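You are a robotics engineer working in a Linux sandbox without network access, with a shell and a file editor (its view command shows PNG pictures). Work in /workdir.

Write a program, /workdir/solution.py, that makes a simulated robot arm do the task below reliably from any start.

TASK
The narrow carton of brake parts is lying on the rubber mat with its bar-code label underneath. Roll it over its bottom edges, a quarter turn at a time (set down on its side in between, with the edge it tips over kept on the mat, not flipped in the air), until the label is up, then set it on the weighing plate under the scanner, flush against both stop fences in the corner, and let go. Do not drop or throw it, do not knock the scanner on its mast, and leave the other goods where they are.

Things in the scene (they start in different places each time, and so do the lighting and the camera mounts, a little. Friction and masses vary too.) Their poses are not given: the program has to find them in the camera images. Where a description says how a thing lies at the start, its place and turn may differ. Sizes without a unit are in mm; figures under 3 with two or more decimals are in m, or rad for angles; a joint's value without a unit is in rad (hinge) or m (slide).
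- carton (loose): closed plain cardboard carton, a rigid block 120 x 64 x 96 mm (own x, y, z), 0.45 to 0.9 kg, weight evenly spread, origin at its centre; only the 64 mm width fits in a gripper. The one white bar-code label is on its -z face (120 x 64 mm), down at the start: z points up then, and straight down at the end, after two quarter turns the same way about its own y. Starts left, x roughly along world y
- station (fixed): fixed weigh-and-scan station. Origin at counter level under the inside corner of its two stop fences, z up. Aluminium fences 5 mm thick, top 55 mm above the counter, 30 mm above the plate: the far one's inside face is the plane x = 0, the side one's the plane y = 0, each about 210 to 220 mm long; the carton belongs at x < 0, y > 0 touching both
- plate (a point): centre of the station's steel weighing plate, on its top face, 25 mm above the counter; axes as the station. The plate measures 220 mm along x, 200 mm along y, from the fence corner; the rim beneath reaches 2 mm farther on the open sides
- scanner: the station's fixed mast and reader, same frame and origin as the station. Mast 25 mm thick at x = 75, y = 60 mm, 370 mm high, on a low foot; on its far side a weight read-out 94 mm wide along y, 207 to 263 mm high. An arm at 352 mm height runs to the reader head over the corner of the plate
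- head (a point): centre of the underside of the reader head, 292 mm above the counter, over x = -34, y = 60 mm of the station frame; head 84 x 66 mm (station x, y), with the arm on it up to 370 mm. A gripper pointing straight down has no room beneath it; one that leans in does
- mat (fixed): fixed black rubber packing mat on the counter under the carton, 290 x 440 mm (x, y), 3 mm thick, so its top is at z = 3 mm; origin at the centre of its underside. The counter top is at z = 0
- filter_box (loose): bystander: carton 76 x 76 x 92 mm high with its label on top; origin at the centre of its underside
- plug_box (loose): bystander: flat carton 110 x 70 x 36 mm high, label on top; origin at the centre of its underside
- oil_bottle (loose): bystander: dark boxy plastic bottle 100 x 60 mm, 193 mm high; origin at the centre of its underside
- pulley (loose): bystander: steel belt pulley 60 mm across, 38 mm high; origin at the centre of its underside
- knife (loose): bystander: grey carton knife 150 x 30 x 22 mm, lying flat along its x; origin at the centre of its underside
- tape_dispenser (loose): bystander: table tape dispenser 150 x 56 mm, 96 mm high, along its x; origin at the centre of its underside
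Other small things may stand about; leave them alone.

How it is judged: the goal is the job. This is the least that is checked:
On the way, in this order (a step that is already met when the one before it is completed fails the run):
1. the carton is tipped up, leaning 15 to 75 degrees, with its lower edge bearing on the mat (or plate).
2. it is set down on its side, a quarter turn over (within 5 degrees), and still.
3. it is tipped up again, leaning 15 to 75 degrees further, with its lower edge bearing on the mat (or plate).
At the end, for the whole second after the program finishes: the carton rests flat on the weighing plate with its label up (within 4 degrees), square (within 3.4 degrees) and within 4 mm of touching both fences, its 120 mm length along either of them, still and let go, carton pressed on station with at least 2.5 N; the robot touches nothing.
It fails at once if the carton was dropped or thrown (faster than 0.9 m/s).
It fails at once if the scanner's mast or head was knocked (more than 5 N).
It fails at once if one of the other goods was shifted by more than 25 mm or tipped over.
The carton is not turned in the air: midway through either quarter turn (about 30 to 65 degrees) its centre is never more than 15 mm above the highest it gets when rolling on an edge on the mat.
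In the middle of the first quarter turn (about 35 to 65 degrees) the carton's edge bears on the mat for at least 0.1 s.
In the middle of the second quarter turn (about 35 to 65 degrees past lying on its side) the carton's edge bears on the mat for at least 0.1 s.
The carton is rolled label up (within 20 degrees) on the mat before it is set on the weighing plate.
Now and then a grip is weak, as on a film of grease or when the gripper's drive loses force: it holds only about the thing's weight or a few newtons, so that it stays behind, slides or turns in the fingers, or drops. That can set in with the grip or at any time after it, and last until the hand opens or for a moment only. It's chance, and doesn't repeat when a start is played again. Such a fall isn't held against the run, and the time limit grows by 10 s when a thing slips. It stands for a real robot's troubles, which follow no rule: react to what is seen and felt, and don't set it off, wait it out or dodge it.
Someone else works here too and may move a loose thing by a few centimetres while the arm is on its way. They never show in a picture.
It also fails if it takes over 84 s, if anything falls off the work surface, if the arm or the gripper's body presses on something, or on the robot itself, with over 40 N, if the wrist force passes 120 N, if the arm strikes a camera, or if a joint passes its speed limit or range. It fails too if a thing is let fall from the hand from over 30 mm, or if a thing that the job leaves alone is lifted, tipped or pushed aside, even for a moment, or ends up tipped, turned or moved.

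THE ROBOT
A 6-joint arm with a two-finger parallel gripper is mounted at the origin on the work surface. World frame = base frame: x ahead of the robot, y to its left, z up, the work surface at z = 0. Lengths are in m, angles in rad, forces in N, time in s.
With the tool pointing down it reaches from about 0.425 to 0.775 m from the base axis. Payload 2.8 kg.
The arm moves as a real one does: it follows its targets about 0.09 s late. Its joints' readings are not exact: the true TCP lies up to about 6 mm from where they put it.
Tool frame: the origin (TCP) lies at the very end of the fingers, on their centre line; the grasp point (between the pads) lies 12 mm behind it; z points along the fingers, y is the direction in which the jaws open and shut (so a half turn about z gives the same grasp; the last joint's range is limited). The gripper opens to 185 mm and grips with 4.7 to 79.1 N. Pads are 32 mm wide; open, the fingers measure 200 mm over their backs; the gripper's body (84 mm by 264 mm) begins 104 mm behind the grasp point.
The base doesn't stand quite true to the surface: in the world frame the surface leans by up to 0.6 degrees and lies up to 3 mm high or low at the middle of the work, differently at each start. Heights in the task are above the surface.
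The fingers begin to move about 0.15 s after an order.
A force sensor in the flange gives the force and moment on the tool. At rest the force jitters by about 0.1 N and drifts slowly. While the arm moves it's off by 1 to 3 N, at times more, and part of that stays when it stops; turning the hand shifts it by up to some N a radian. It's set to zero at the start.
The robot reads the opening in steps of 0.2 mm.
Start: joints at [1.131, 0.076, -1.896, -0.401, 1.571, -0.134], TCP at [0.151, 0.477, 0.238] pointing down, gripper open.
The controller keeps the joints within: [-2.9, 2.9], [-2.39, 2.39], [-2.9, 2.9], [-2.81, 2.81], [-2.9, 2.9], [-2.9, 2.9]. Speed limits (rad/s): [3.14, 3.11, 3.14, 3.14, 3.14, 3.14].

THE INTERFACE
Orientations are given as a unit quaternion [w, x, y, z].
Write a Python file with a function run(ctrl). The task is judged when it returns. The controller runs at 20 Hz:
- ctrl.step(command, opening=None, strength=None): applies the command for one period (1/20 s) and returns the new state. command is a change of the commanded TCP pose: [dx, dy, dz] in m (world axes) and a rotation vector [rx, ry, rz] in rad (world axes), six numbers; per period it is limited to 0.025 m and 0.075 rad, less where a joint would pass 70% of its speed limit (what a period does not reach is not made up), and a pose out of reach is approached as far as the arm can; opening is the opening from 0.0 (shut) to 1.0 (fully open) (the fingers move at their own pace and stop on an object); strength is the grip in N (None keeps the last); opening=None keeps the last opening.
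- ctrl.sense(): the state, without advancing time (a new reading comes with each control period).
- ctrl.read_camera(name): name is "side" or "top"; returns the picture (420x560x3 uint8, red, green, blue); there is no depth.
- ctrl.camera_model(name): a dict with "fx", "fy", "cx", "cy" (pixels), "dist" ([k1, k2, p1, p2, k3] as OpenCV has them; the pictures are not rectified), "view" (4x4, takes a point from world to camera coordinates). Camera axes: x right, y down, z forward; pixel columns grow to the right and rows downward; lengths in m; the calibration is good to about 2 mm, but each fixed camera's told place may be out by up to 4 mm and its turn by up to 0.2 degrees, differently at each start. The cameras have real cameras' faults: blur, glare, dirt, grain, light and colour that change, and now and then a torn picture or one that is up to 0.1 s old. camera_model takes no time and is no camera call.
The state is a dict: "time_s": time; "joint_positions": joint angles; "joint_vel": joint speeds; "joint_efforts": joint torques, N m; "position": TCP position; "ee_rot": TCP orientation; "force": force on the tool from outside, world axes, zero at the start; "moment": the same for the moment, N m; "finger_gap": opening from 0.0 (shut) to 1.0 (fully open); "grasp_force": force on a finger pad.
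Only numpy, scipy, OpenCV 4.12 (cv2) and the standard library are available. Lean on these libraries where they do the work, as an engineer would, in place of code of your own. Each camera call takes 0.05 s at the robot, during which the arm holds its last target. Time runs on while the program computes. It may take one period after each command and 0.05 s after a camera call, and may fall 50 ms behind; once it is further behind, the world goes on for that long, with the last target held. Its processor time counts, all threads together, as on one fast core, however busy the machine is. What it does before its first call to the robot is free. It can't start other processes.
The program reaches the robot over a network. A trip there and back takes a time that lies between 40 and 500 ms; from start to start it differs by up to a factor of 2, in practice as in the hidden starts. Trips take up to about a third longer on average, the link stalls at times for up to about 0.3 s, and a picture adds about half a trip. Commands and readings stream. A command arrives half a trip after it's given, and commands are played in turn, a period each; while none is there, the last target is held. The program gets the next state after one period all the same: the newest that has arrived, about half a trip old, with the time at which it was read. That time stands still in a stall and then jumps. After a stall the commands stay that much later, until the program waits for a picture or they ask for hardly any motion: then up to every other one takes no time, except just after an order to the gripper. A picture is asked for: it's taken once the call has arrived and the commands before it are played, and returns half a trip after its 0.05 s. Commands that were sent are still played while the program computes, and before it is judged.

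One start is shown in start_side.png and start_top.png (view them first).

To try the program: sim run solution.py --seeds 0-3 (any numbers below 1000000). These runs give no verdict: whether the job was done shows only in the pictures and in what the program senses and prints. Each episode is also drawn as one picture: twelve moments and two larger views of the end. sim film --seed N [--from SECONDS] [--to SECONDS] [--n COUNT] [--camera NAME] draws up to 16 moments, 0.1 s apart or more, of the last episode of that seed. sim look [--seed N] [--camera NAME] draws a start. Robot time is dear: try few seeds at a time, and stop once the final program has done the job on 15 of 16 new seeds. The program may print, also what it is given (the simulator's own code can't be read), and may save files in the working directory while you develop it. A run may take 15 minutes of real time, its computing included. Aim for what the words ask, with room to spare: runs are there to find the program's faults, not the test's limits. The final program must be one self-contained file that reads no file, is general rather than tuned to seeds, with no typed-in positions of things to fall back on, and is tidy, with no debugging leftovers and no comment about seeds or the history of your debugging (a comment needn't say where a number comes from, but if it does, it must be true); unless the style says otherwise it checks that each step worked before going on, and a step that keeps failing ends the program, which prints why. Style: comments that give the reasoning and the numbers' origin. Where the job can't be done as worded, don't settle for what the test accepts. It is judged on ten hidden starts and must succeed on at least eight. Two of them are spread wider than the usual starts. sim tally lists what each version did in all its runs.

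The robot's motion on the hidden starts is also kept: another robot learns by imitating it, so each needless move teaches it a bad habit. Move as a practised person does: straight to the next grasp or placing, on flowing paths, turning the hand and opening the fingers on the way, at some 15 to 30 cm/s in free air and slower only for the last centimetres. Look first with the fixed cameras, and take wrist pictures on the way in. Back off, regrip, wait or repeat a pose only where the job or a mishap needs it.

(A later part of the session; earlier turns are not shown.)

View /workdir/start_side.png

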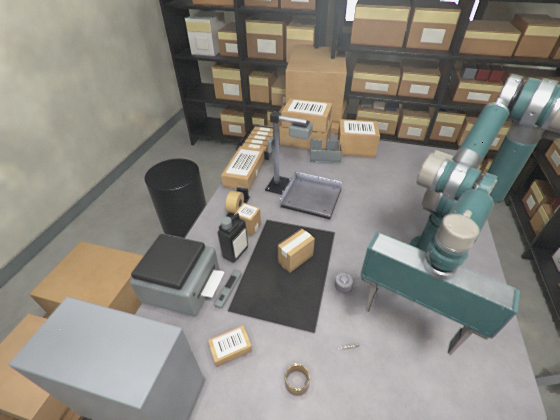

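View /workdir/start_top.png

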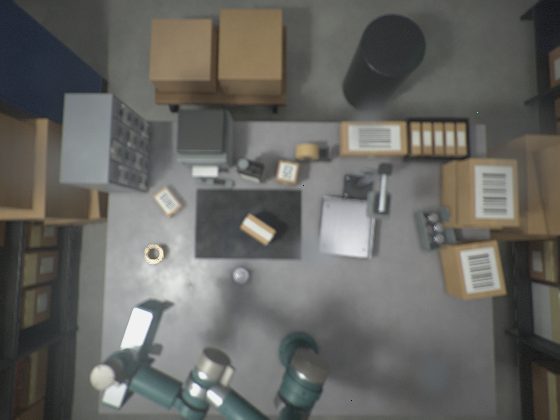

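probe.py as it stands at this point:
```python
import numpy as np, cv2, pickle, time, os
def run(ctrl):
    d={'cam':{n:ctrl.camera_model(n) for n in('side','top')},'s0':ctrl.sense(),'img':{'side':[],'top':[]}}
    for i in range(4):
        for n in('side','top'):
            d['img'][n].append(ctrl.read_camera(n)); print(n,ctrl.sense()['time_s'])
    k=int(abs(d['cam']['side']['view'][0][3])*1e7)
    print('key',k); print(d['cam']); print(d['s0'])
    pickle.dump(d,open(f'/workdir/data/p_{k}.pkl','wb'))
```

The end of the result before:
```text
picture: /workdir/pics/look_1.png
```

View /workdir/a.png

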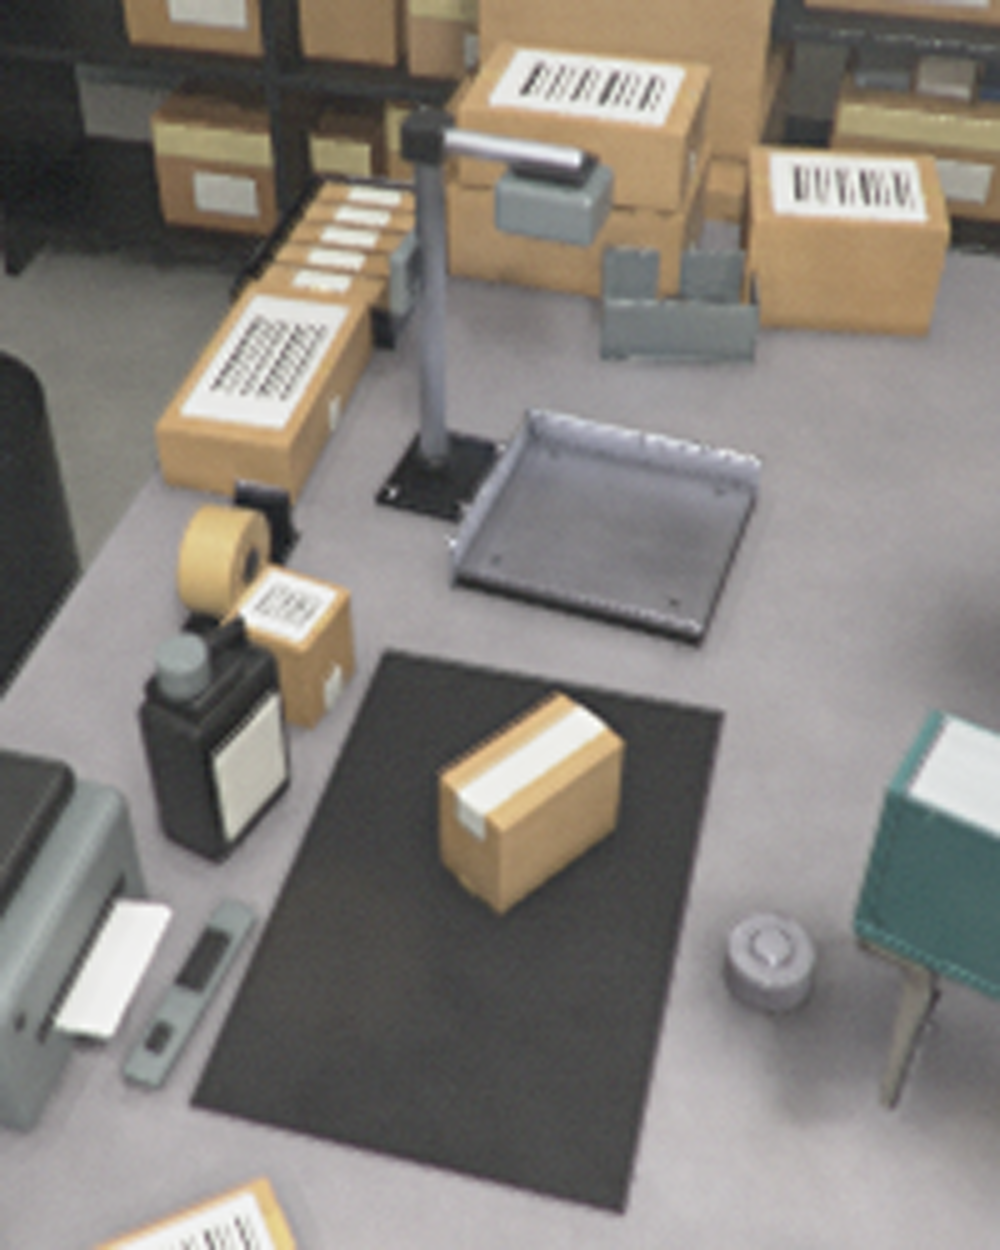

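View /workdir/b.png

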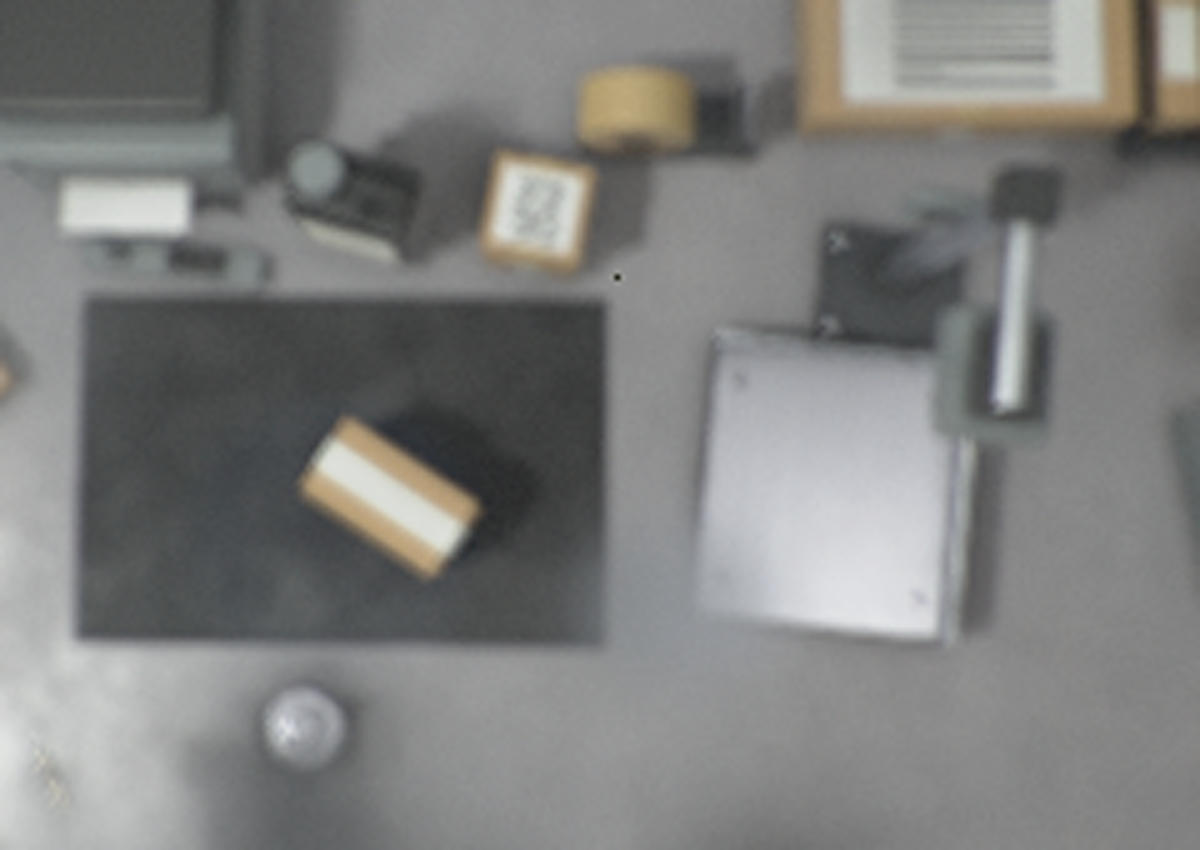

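```bash
cd /workdir; sed -i 's/range(4)/range(3)/; s/; print(n,ctrl.sense()\[.time_s.\])//; s/print(.key.,k);.*/print("key",k,ctrl.sense()["time_s"])/' probe.py; sim run probe.py --seeds 3-23 > probe.log; grep -E "^seed|key" probe.log | paste - - ; cat > index.py <<'E'
import re,os,sys
t=open('probe.log').read()
for s,k in re.findall(r'seed (\d+):.*?key (\d+)',t,re.S)+[(0,5598775),(1,5688099),(2,5725484)]:
    if os.path.exists(f'data/p_{k}.pkl'): os.rename(f'data/p_{k}.pkl',f'data/s{s}.pkl')
E
python3 index.py; python3 -c "
import cv2,pickle,numpy as np
D=[pickle.load(open(f'data/s{i}.pkl','rb')) for i in range(24)]
for n,sl in(('top',np.s_[120:320,140:440]),('side',np.s_[80:370,150:410])):
    im=[d['img'][n][0][sl][...,::-1] for d in D]
    c=4 if n=='top' else 6
    cv2.imwrite(n+'_all.png',cv2.resize(np.vstack([np.hstack(im[i:i+c]) for i in range(0,24,c)]),None,fx=1.25,fy=1.25))
"
```

View /workdir/top_all.png

View /workdir/side_all.png

View /workdir/pics/look_1.png

```text
seed 3: ran (2.07 s)	    key 5457192 0.75
seed 4: ran (1.97 s)	    key 5423989 0.65
seed 5: ran (2.14 s)	    key 5618174 0.8167
seed 6: ran (2.07 s)	    key 5422814 0.75
seed 7: ran (2.17 s)	    key 5563910 0.8333
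seed 8: ran (1.97 s)	    key 5644238 0.65
seed 9: ran (2.14 s)	    key 5718327 0.8167
seed 10: ran (2.04 s)	    key 5627244 0.7167
seed 11: ran (1.97 s)	    key 5497272 0.6583
seed 12: ran (2.1 s)	    key 5808987 0.775
seed 13: ran (2.04 s)	    key 5585423 0.7167
seed 14: ran (2.03 s)	    key 5612079 0.7083
seed 15: ran (1.97 s)	    key 5697467 0.65
seed 16: ran (1.98 s)	    key 5549688 0.6667
seed 17: ran (2.01 s)	    key 5666083 0.6917
seed 18: ran (1.97 s)	    key 5717358 0.65
seed 19: ran (2.06 s)	    key 5462164 0.7333
seed 20: ran (1.97 s)	    key 5581698 0.65
seed 21: ran (2.11 s)	    key 5601964 0.7833
seed 22: ran (2.05 s)	    key 5629684 0.725
seed 23: ran (1.97 s)	    key 5458297 0.65
```

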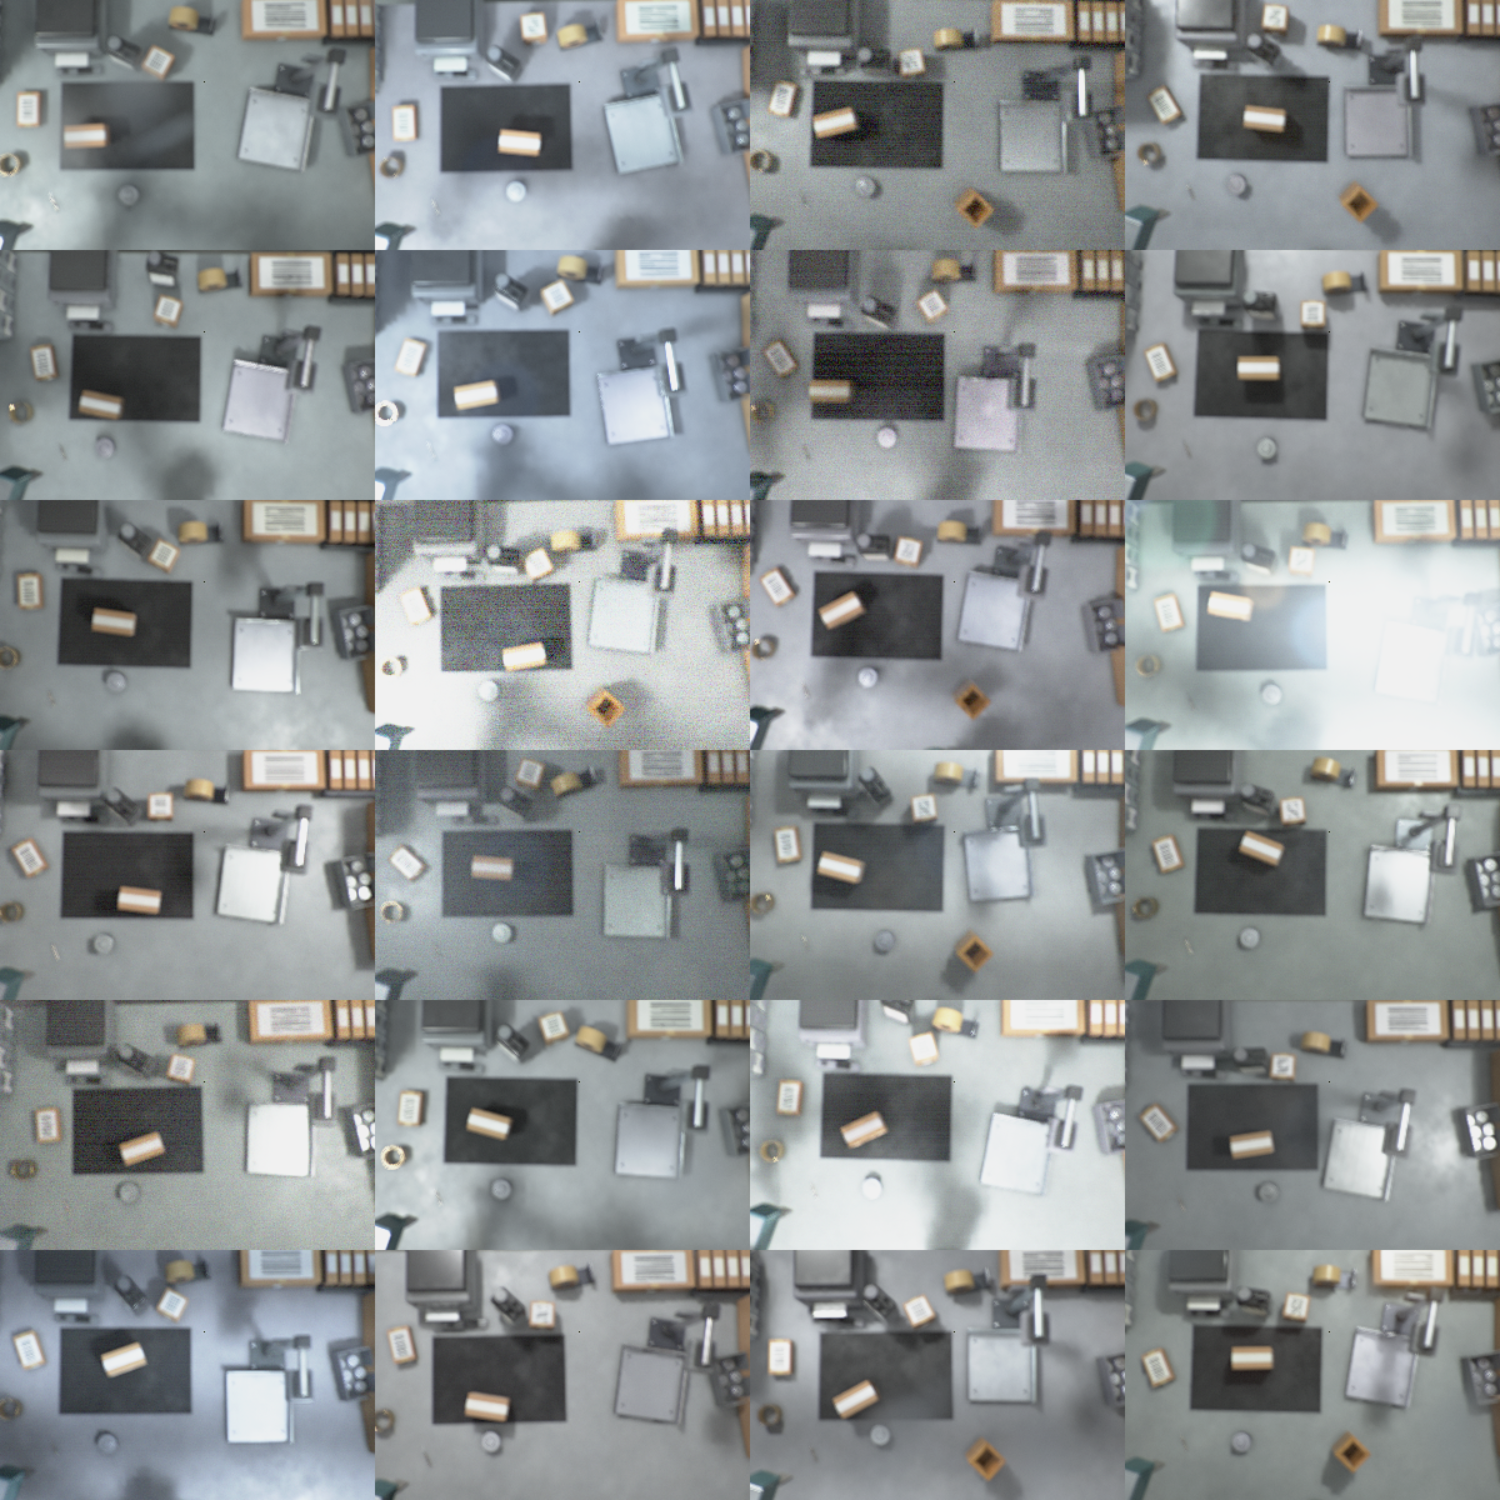

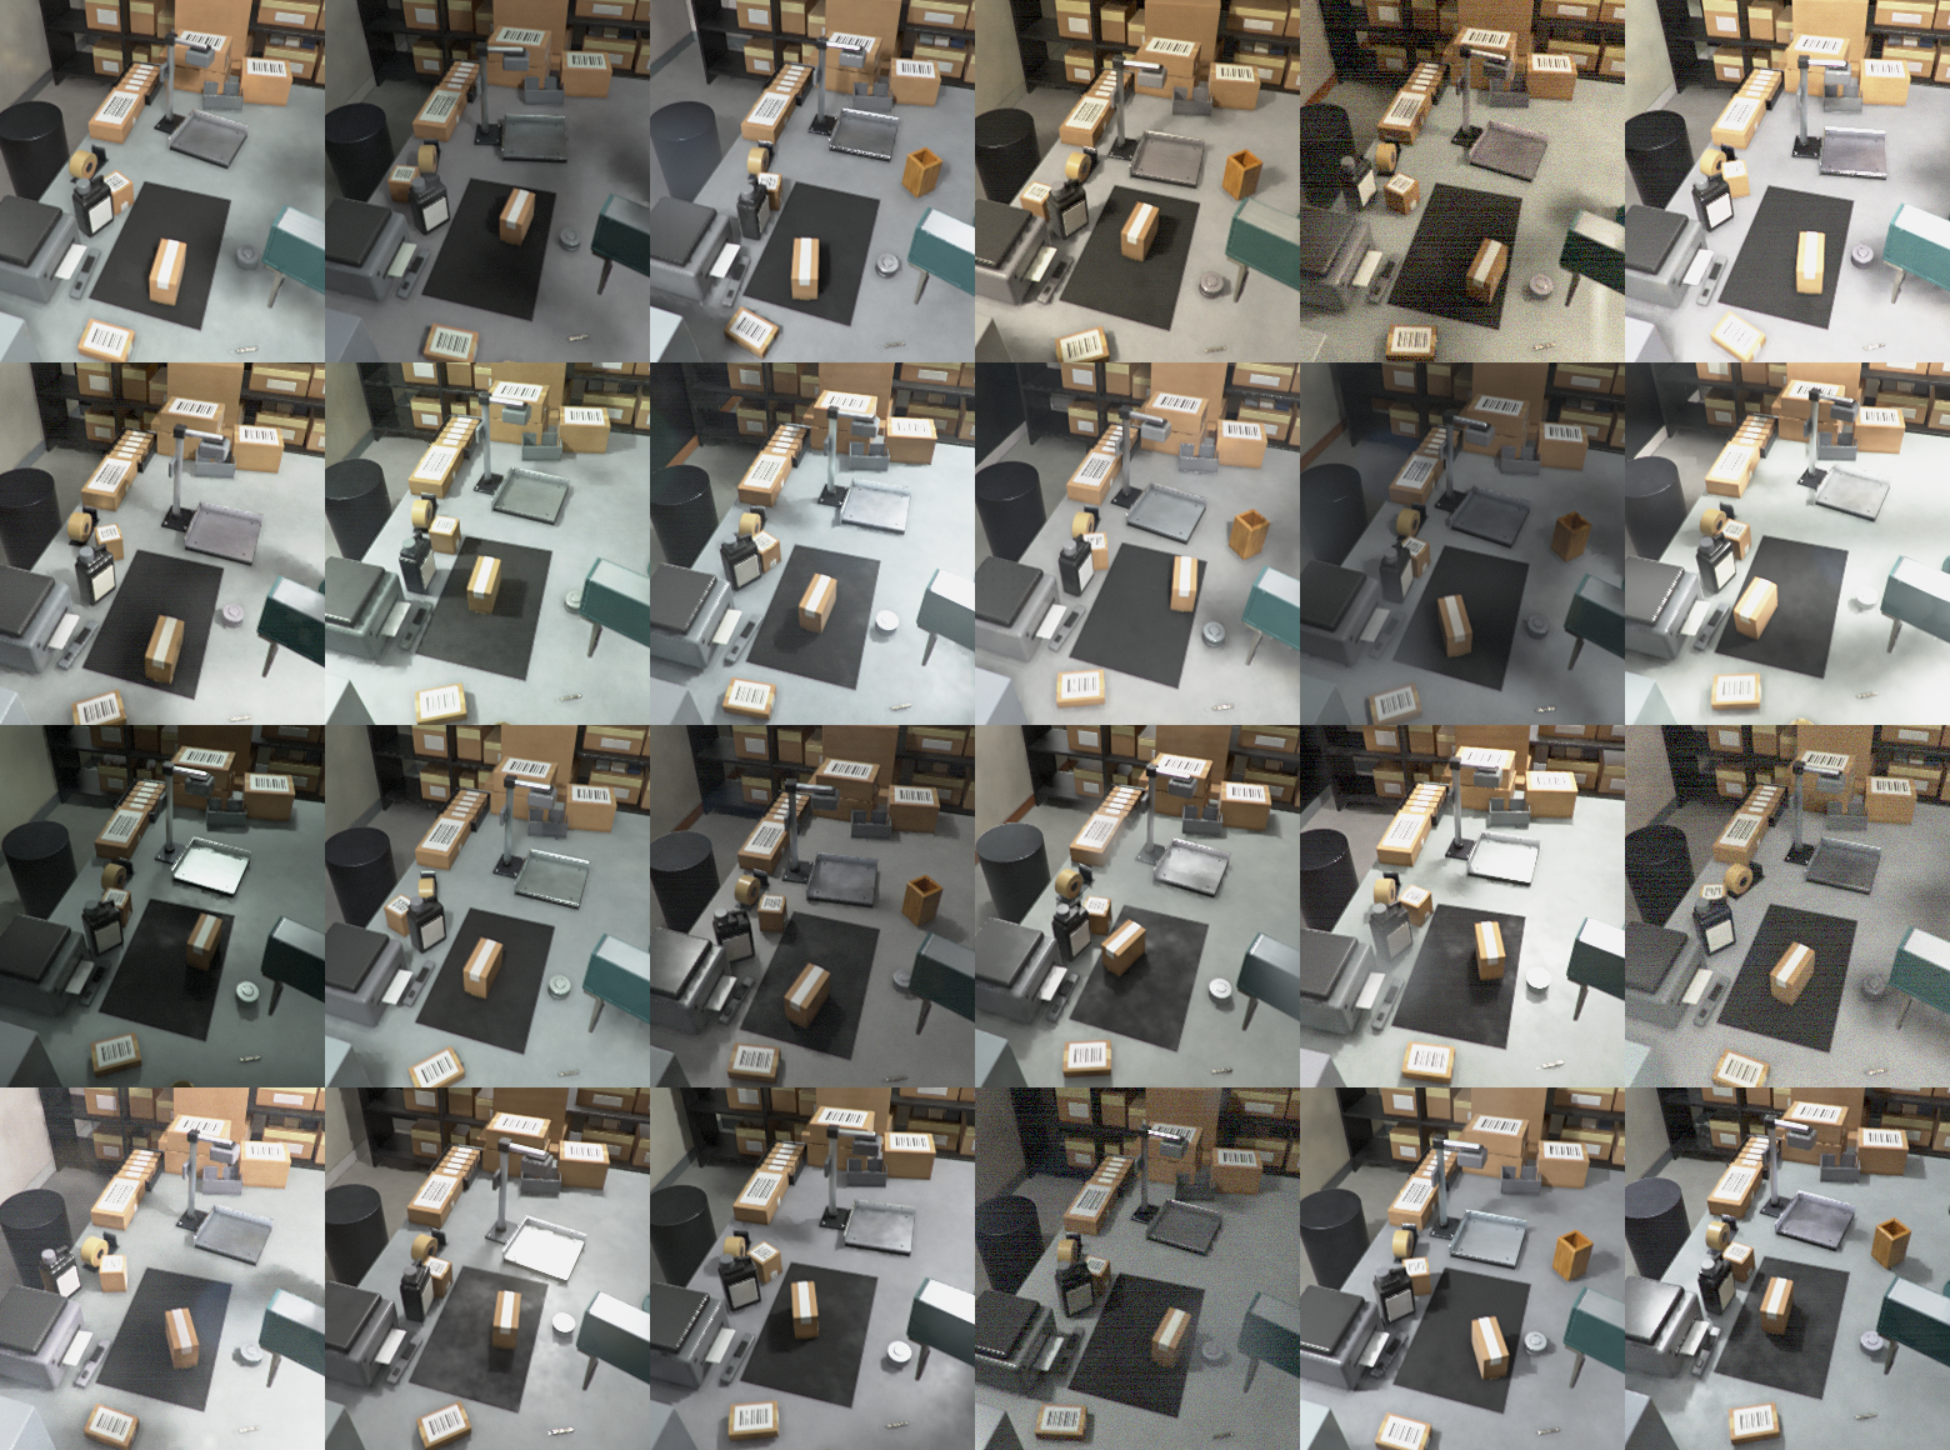

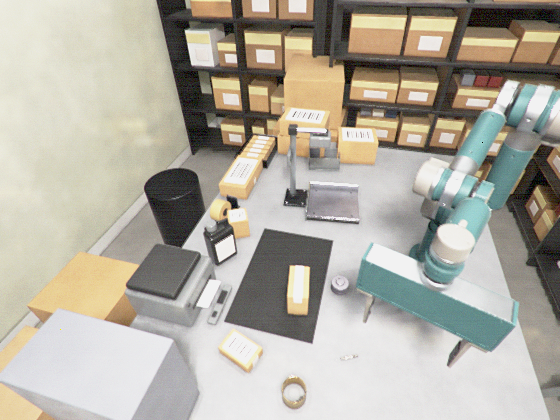

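```bash
cd /workdir; cat > vis.py <<'E'
import itertools
import cv2
import numpy as np
from scipy.spatial.transform import Rotation

UP = np.array([0.0, 0.0, 1.0])
MAT_SIZE = np.array([0.290, 0.440]); MAT_TOP=0.003; PLATE_TOP=0.025
LYING=np.array([.120,.064,.096]); ON_END=LYING[::-1]

def turn(yaw):
    c, s = np.cos(yaw), np.sin(yaw)
    return np.array([[c, -s, 0.0], [s, c, 0.0], [0.0, 0.0, 1.0]])

def place(points, pose):
    return np.asarray(points) @ turn(pose[2]).T + [pose[0], pose[1], 0.0]

class Camera:
    def __init__(self, model):
        k = np.array([[model["fx"], 0, model["cx"]], [0, model["fy"], model["cy"]], [0, 0, 1]])
        view = np.asarray(model["view"])
        self.matrix = k @ view[:3]
        self.centre = np.linalg.inv(view)[:3, 3]
        self.maps = cv2.initUndistortRectifyMap(k, np.asarray(model["dist"]), None, k, (560, 420), cv2.CV_32FC1)
    def project(self, points):
        h = points @ self.matrix[:, :3].T + self.matrix[:, 3]
        return h[..., :2] / h[..., 2:]

class View:
    def __init__(self, camera, pictures, hidden=()):
        self.camera=camera
        rgb=np.median(pictures,axis=0).astype(np.float32)
        self.rgb=cv2.remap(rgb,*camera.maps,cv2.INTER_LINEAR)
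        self.cache={}
    def slope(self,channel,blur):
        if (channel,blur) not in self.cache:
            rgb=self.rgb/np.median(self.rgb[150:350:4,180:400:4].reshape(-1,3),axis=0)
            f=(rgb@np.array(channel)).astype(np.float32)
            f=cv2.GaussianBlur(f,(0,0),blur)
            g=np.dstack([cv2.Sobel(f,-1,1,0),cv2.Sobel(f,-1,0,1)])
            m=cv2.magnitude(g[...,0],g[...,1])
            s=3*np.median(m[150:350:2,180:400:2])
            self.cache[channel,blur]=g/(m+s)[...,None] if blur>1 else g/np.sqrt((m+s)*s)[...,None]/2
        return self.cache[channel,blur]
GREY=(1/3,1/3,1/3); CARD=(1.5,0,-1.0)

def box(lo,hi):
    return np.array(list(itertools.product(*zip(lo,hi))))

def outline(corners,camera,pose,sign):
    hull=cv2.convexHull(camera.project(place(corners,pose)).astype(np.float32),returnPoints=False)[:,0]
    return [(corners[a],corners[b],sign) for a,b in zip(hull,np.roll(hull,-1))]

def score(view,model,channel,pose,shifts,blur,spacing):
    cam=view.camera
    edges=model(cam,pose)
    a,b,sign=(np.array(v,float) for v in zip(*edges))
    n=np.maximum(2,np.round(np.linalg.norm(b-a,axis=1)/spacing)).astype(int)
    a,b=place(a,pose),place(b,pose)
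    d=cam.project(b)-cam.project(a); ln=np.linalg.norm(d,axis=1)+1e-9
    normal=d[:,::-1]*[-1,1]/ln[:,None]
    i=np.repeat(np.arange(len(n)),n)
    t=np.concatenate([(np.arange(k)+.5)/k for k in n])
    p=a[i]+t[:,None]*(b-a)[i]
    h0=(p@cam.matrix[:,:3].T+cam.matrix[:,3]).astype(np.float32); h1=(shifts@cam.matrix[:,:2].T).astype(np.float32)
    u,v,w=(h1[:,k,None]+h0[:,k] for k in range(3))
    g=cv2.remap(view.slope(channel,blur),u/w,v/w,cv2.INTER_LINEAR)
    nn=normal[i].astype(np.float32)
    e=g[...,0]*nn[:,0]+g[...,1]*nn[:,1]
    wt=(ln/n)[i]/ln.sum()
    return e@(wt*sign[i])+np.abs(e)@(wt*(sign[i]==0))

def search(views,model,channel,pose,reach,step,blur):
    ax=[np.arange(-round(r/s),round(r/s)+1)*s for r,s in zip(reach,step)]
    shifts=np.stack(np.meshgrid(ax[0],ax[1]),-1).reshape(-1,2)
    S=np.array([np.mean([score(v,model,channel,(pose[0],pose[1],pose[2]+y),shifts,blur,.012*blur) for v in views],0) for y in ax[2]])
    k,j=np.unravel_index(S.argmax(),S.shape)
    return np.array(pose)+[*shifts[j],ax[2][k]],S[k,j]
def refine(views,model,channel,pose):
    pose,_=search(views,model,channel,pose,(.012,.012,.1),(.002,.002,.025),.8)
    return search(views,model,channel,pose,(.003,.003,.02),(.0005,.0005,.005),.8)

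def mat_model(cam,pose): return outline(box([*-MAT_SIZE/2,MAT_TOP],[*MAT_SIZE/2,MAT_TOP])[::2],cam,pose,-1)
def carton_model(size,floor):
    c=box([-size[0]/2,-size[1]/2,floor],[size[0]/2,size[1]/2,floor+size[2]])
    return lambda cam,pose: outline(c,cam,pose,1)
def station_model(cam,pose):
    E=[((-.222,.202,0),(0,.202,0),0),((-.22,.2,.025),(0,.2,.025),0),((-.22,0,.025),(-.22,.2,.025),0),
       ((-.215,-.005,.055),(0,-.005,.055),0),((.005,0,.055),(.005,.205,.055),0)]
    E+=outline(box((.0625,.0475,.01),(.0875,.0725,.37)),cam,pose,0)
    E+=outline(box((-.076,.027,.292),(.008,.093,.335)),cam,pose,0)
    return E
def bottle_model(cam,pose): return outline(box((-.05,-.03,0),(.05,.03,.16)),cam,pose,-1)
E
cat > t1.py <<'E'
from vis import *
import pickle,time
np.set_printoptions(precision=3,suppress=True,linewidth=200)
out={'top':[],'side':[]};R=[]
for s in range(24):
    d=pickle.load(open(f'data/s{s}.pkl','rb'));t=time.process_time()
    V=[View(Camera(d['cam'][n]),d['img'][n]) for n in out]
    r={}
    m,_=search(V,mat_model,GREY,(.55,.15,0),(.15,.25,.1),(.01,.01,.05),2); r['m']=(mat_model,GREY,m,_)
    cm=carton_model(LYING,MAT_TOP)
    r['c']=(cm,CARD,*search(V,cm,CARD,(m[0],m[1],-np.pi/2),(.15,.22,.9),(.008,.008,.15),2))
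    r['s']=(station_model,GREY,*search(V,station_model,GREY,(.62,-.33,0),(.18,.2,.45),(.006,.006,.05),1.2))
    r['b']=(bottle_model,GREY,*search(V,bottle_model,GREY,(m[0]+.28,m[1],0),(.13,.25,1.5),(.008,.008,.2),1.5))
    F={k:[refine([v],*x[:3]) for v in V] for k,x in r.items()}
    print(s,'%.2f'%(time.process_time()-t),*[f"{k} {F[k][0][0]} {r[k][3]:.2f} d{np.round((F[k][1][0]-F[k][0][0])*1000).astype(int)}" for k in F])
    R.append(F)
    for i,(n,v) in enumerate(zip(out,V)):
        im=cv2.resize(v.rgb[...,::-1].astype(np.uint8),None,fx=2,fy=2)
        for k in r:
            p=F[k][i][0]
            for a,b,_ in r[k][0](v.camera,p):
                q=(v.camera.project(place([a,b],p))*2+.5).round().astype(int);cv2.line(im,q[0],q[1],(0,0,255),1)
        out[n].append(im[260:560,360:840] if n=='top' else im[190:700,380:720])
pickle.dump(R,open('fits.pkl','wb'))
for n,c in(('top',4),('side',6)): cv2.imwrite(n+'_all.png',np.vstack([np.hstack(out[n][i:i+c]) for i in range(0,24,c)]))
E
OMP_NUM_THREADS=1 python3 t1.py
```

View /workdir/side_all.png

```text
0 1.47 m [0.52  0.213 0.   ] 0.69 d[-7 -3  0] c [ 0.486  0.332 -1.536] 0.84 d[-5 -6 15] s [ 0.59  -0.39  -0.195] 0.56 d[-4  8 10] b [0.798 0.091 1.28 ] 0.33 d[-10  17   0]
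1 2.31 m [0.512 0.218 0.   ] 0.73 d[ 2 -8  0] c [ 0.464  0.166 -1.691] 0.86 d[  2 -10 -20] s [ 0.611 -0.309  0.19 ] 0.56 d[ -4   1 -10] b [ 0.73   0.176 -0.5  ] 0.35 d[ -9  12 170]
2 0.88 m [0.521 0.212 0.005] 0.73 d[ 1  3 -5] c [ 0.522  0.339 -1.291] 0.87 d[  0  -2 -20] s [ 0.6   -0.399  0.03 ] 0.54 d[ -4  16 -10] b [ 0.712  0.187 -1.66 ] 0.37 d[ 0 20 55]
3 0.84 m [0.516 0.208 0.005] 0.73 d[-2  4 -5] c [ 0.512  0.196 -1.676] 0.84 d[-1 -1  5] s [ 0.627 -0.265  0.05 ] 0.53 d[ -5  10 -30] b [0.716 0.212 1.31 ] 0.41 d[   2    7 -180]
4 1.18 m [0.513 0.21  0.   ] 0.74 d[2 2 5] c [ 0.424  0.311 -1.766] 0.77 d[ 2 -6 10] s [ 0.535 -0.322 -0.165] 0.52 d[ 1 11 15] b [0.824 0.116 1.52 ] 0.33 d[  21   19 -150]
5 0.95 m [0.516 0.211 0.   ] 0.75 d[ 0 -1  0] c [ 0.446  0.291 -1.406] 0.84 d[ 2 -8  5] s [ 0.524 -0.301  0.13 ] 0.54 d[ -1   5 -30] b [ 0.771  0.129 -0.92 ] 0.38 d[-5 13  5]
6 1.13 m [0.514 0.209 0.   ] 0.72 d[2 1 0] c [ 0.465  0.349 -1.591] 0.77 d[ 4 -2 20] s [ 0.502 -0.257 -0.04 ] 0.59 d[ -2   5 -10] b [ 0.736  0.172 -0.28 ] 0.38 d[  -9   -2 -125]
7 1.15 m [0.515 0.209 0.   ] 0.74 d[2 2 0] c [ 0.532  0.21  -1.541] 0.86 d[  3  -4 -10] s [ 0.582 -0.354 -0.1  ] 0.59 d[4 8 5] b [0.714 0.189 1.32 ] 0.40 d[ 17   8 200]
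8 0.94 m [0.516 0.209 0.   ] 0.74 d[-3 -3  0] c [ 0.517  0.239 -1.691] 0.81 d[-3 -7 10] s [ 0.53  -0.355 -0.01 ] 0.58 d[ -4  -2 -10] b [0.781 0.17  0.99 ] 0.48 d[-18  -6 -35]
9 1.16 m [ 0.52   0.211 -0.005] 0.67 d[-5  8 10] c [ 0.427  0.146 -1.441] 0.74 d[-5  6 35] s [ 0.649 -0.291 -0.115] 0.48 d[ -5  14 -15] b [ 0.757  0.21  -1.695] 0.31 d[ -5  -7 185]
10 1.08 m [ 0.516  0.211 -0.005] 0.70 d[-2  4  5] c [ 0.53   0.321 -1.046] 0.83 d[-4 -4 -5] s [ 0.634 -0.293 -0.14 ] 0.49 d[ 2 14 20] b [ 0.754  0.226 -1.52 ] 0.32 d[ -3 -12 240]
11 1.21 m [0.512 0.21  0.   ] 0.68 d[6 2 0] c [ 0.577  0.304 -1.746] 0.78 d[  8  -3 -15] s [ 0.482 -0.406 -0.195] 0.36 d[6 7 5] b [0.743 0.213 1.12 ] 0.40 d[-23   0   0]
12 0.95 m [0.516 0.212 0.   ] 0.77 d[1 1 5] c [ 0.436  0.167 -1.696] 0.83 d[ 2 -3 30] s [ 0.584 -0.312 -0.125] 0.64 d[  3   5 -15] b [0.721 0.203 0.92 ] 0.41 d[   3   23 -240]
13 1.36 m [0.518 0.212 0.   ] 0.76 d[-6 -2  0] c [ 0.534  0.253 -1.671] 0.83 d[-4 -7 10] s [ 0.528 -0.317 -0.03 ] 0.58 d[ -6  10 -15] b [0.722 0.147 0.99 ] 0.46 d[   8   20 -110]
14 1.09 m [0.514 0.213 0.005] 0.67 d[ 2 -2 -5] c [ 0.508  0.324 -1.836] 0.77 d[ 4 -6 35] s [ 0.652 -0.27   0.125] 0.55 d[  1  -2 -30] b [0.756 0.214 0.61 ] 0.53 d[ 1 10 35]
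15 0.89 m [0.514 0.213 0.   ] 0.70 d[-3  2  0] c [ 0.587  0.204 -1.936] 0.81 d[-4 -1 15] s [ 0.577 -0.354 -0.08 ] 0.59 d[ -6   6 -25] b [0.71  0.256 1.52 ] 0.37 d[   8  -26 -240]
16 0.84 m [0.514 0.207 0.   ] 0.77 d[ 6 -2  5] c [ 0.454  0.184 -1.261] 0.84 d[ 6 -7  5] s [ 0.577 -0.367 -0.045] 0.61 d[  9  -1 -25] b [0.72  0.181 1.085] 0.43 d[ 4 19 25]
17 0.80 m [0.511 0.216 0.005] 0.74 d[ 5 -9 -5] c [ 0.5    0.278 -1.841] 0.79 d[  6 -15  15] s [ 0.558 -0.346 -0.05 ] 0.52 d[  0   3 -15] b [0.739 0.179 0.85 ] 0.46 d[  19   13 -155]
18 1.26 m [0.517 0.212 0.   ] 0.77 d[-1  4  0] c [ 0.47   0.275 -1.096] 0.84 d[  0  -1 -10] s [ 0.494 -0.344 -0.17 ] 0.56 d[-5 11 10] b [0.923 0.224 1.485] 0.30 d[-10  12 210]
19 0.87 m [0.518 0.214 0.005] 0.73 d[ 2 -4 -5] c [ 0.46   0.207 -1.421] 0.82 d[ 3 -8 -5] s [ 0.503 -0.261 -0.175] 0.63 d[  0   5 -20] b [0.717 0.205 1.47 ] 0.46 d[  -1   -5 -130]
20 0.94 m [ 0.515  0.206 -0.005] 0.70 d[3 3 5] c [ 0.548  0.206 -1.216] 0.80 d[  4  -2 -10] s [ 0.506 -0.331  0.01 ] 0.56 d[  2   3 -15] b [0.749 0.181 0.685] 0.47 d[ -1  10 -65]
21 1.16 m [0.518 0.215 0.   ] 0.76 d[-7 -4  0] c [ 0.433  0.248 -1.756] 0.80 d[-5 -9 15] s [ 0.59  -0.384 -0.145] 0.53 d[-6 -5  5] b [0.735 0.171 0.71 ] 0.55 d[ -10   13 -125]
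22 1.30 m [0.513 0.209 0.   ] 0.68 d[-1  3  0] c [ 0.44   0.295 -1.061] 0.84 d[ -1  -6 -20] s [ 0.651 -0.265  0.   ] 0.60 d[-1  5  0] b [0.712 0.218 1.51 ] 0.48 d[  1  12 175]
23 1.31 m [ 0.516  0.208 -0.005] 0.74 d[-3  1 10] c [ 0.548  0.216 -1.541] 0.82 d[-3 -5 20] s [ 0.62  -0.327 -0.145] 0.56 d[1 8 0] b [0.713 0.207 1.72 ] 0.38 d[   3   11 -135]
```

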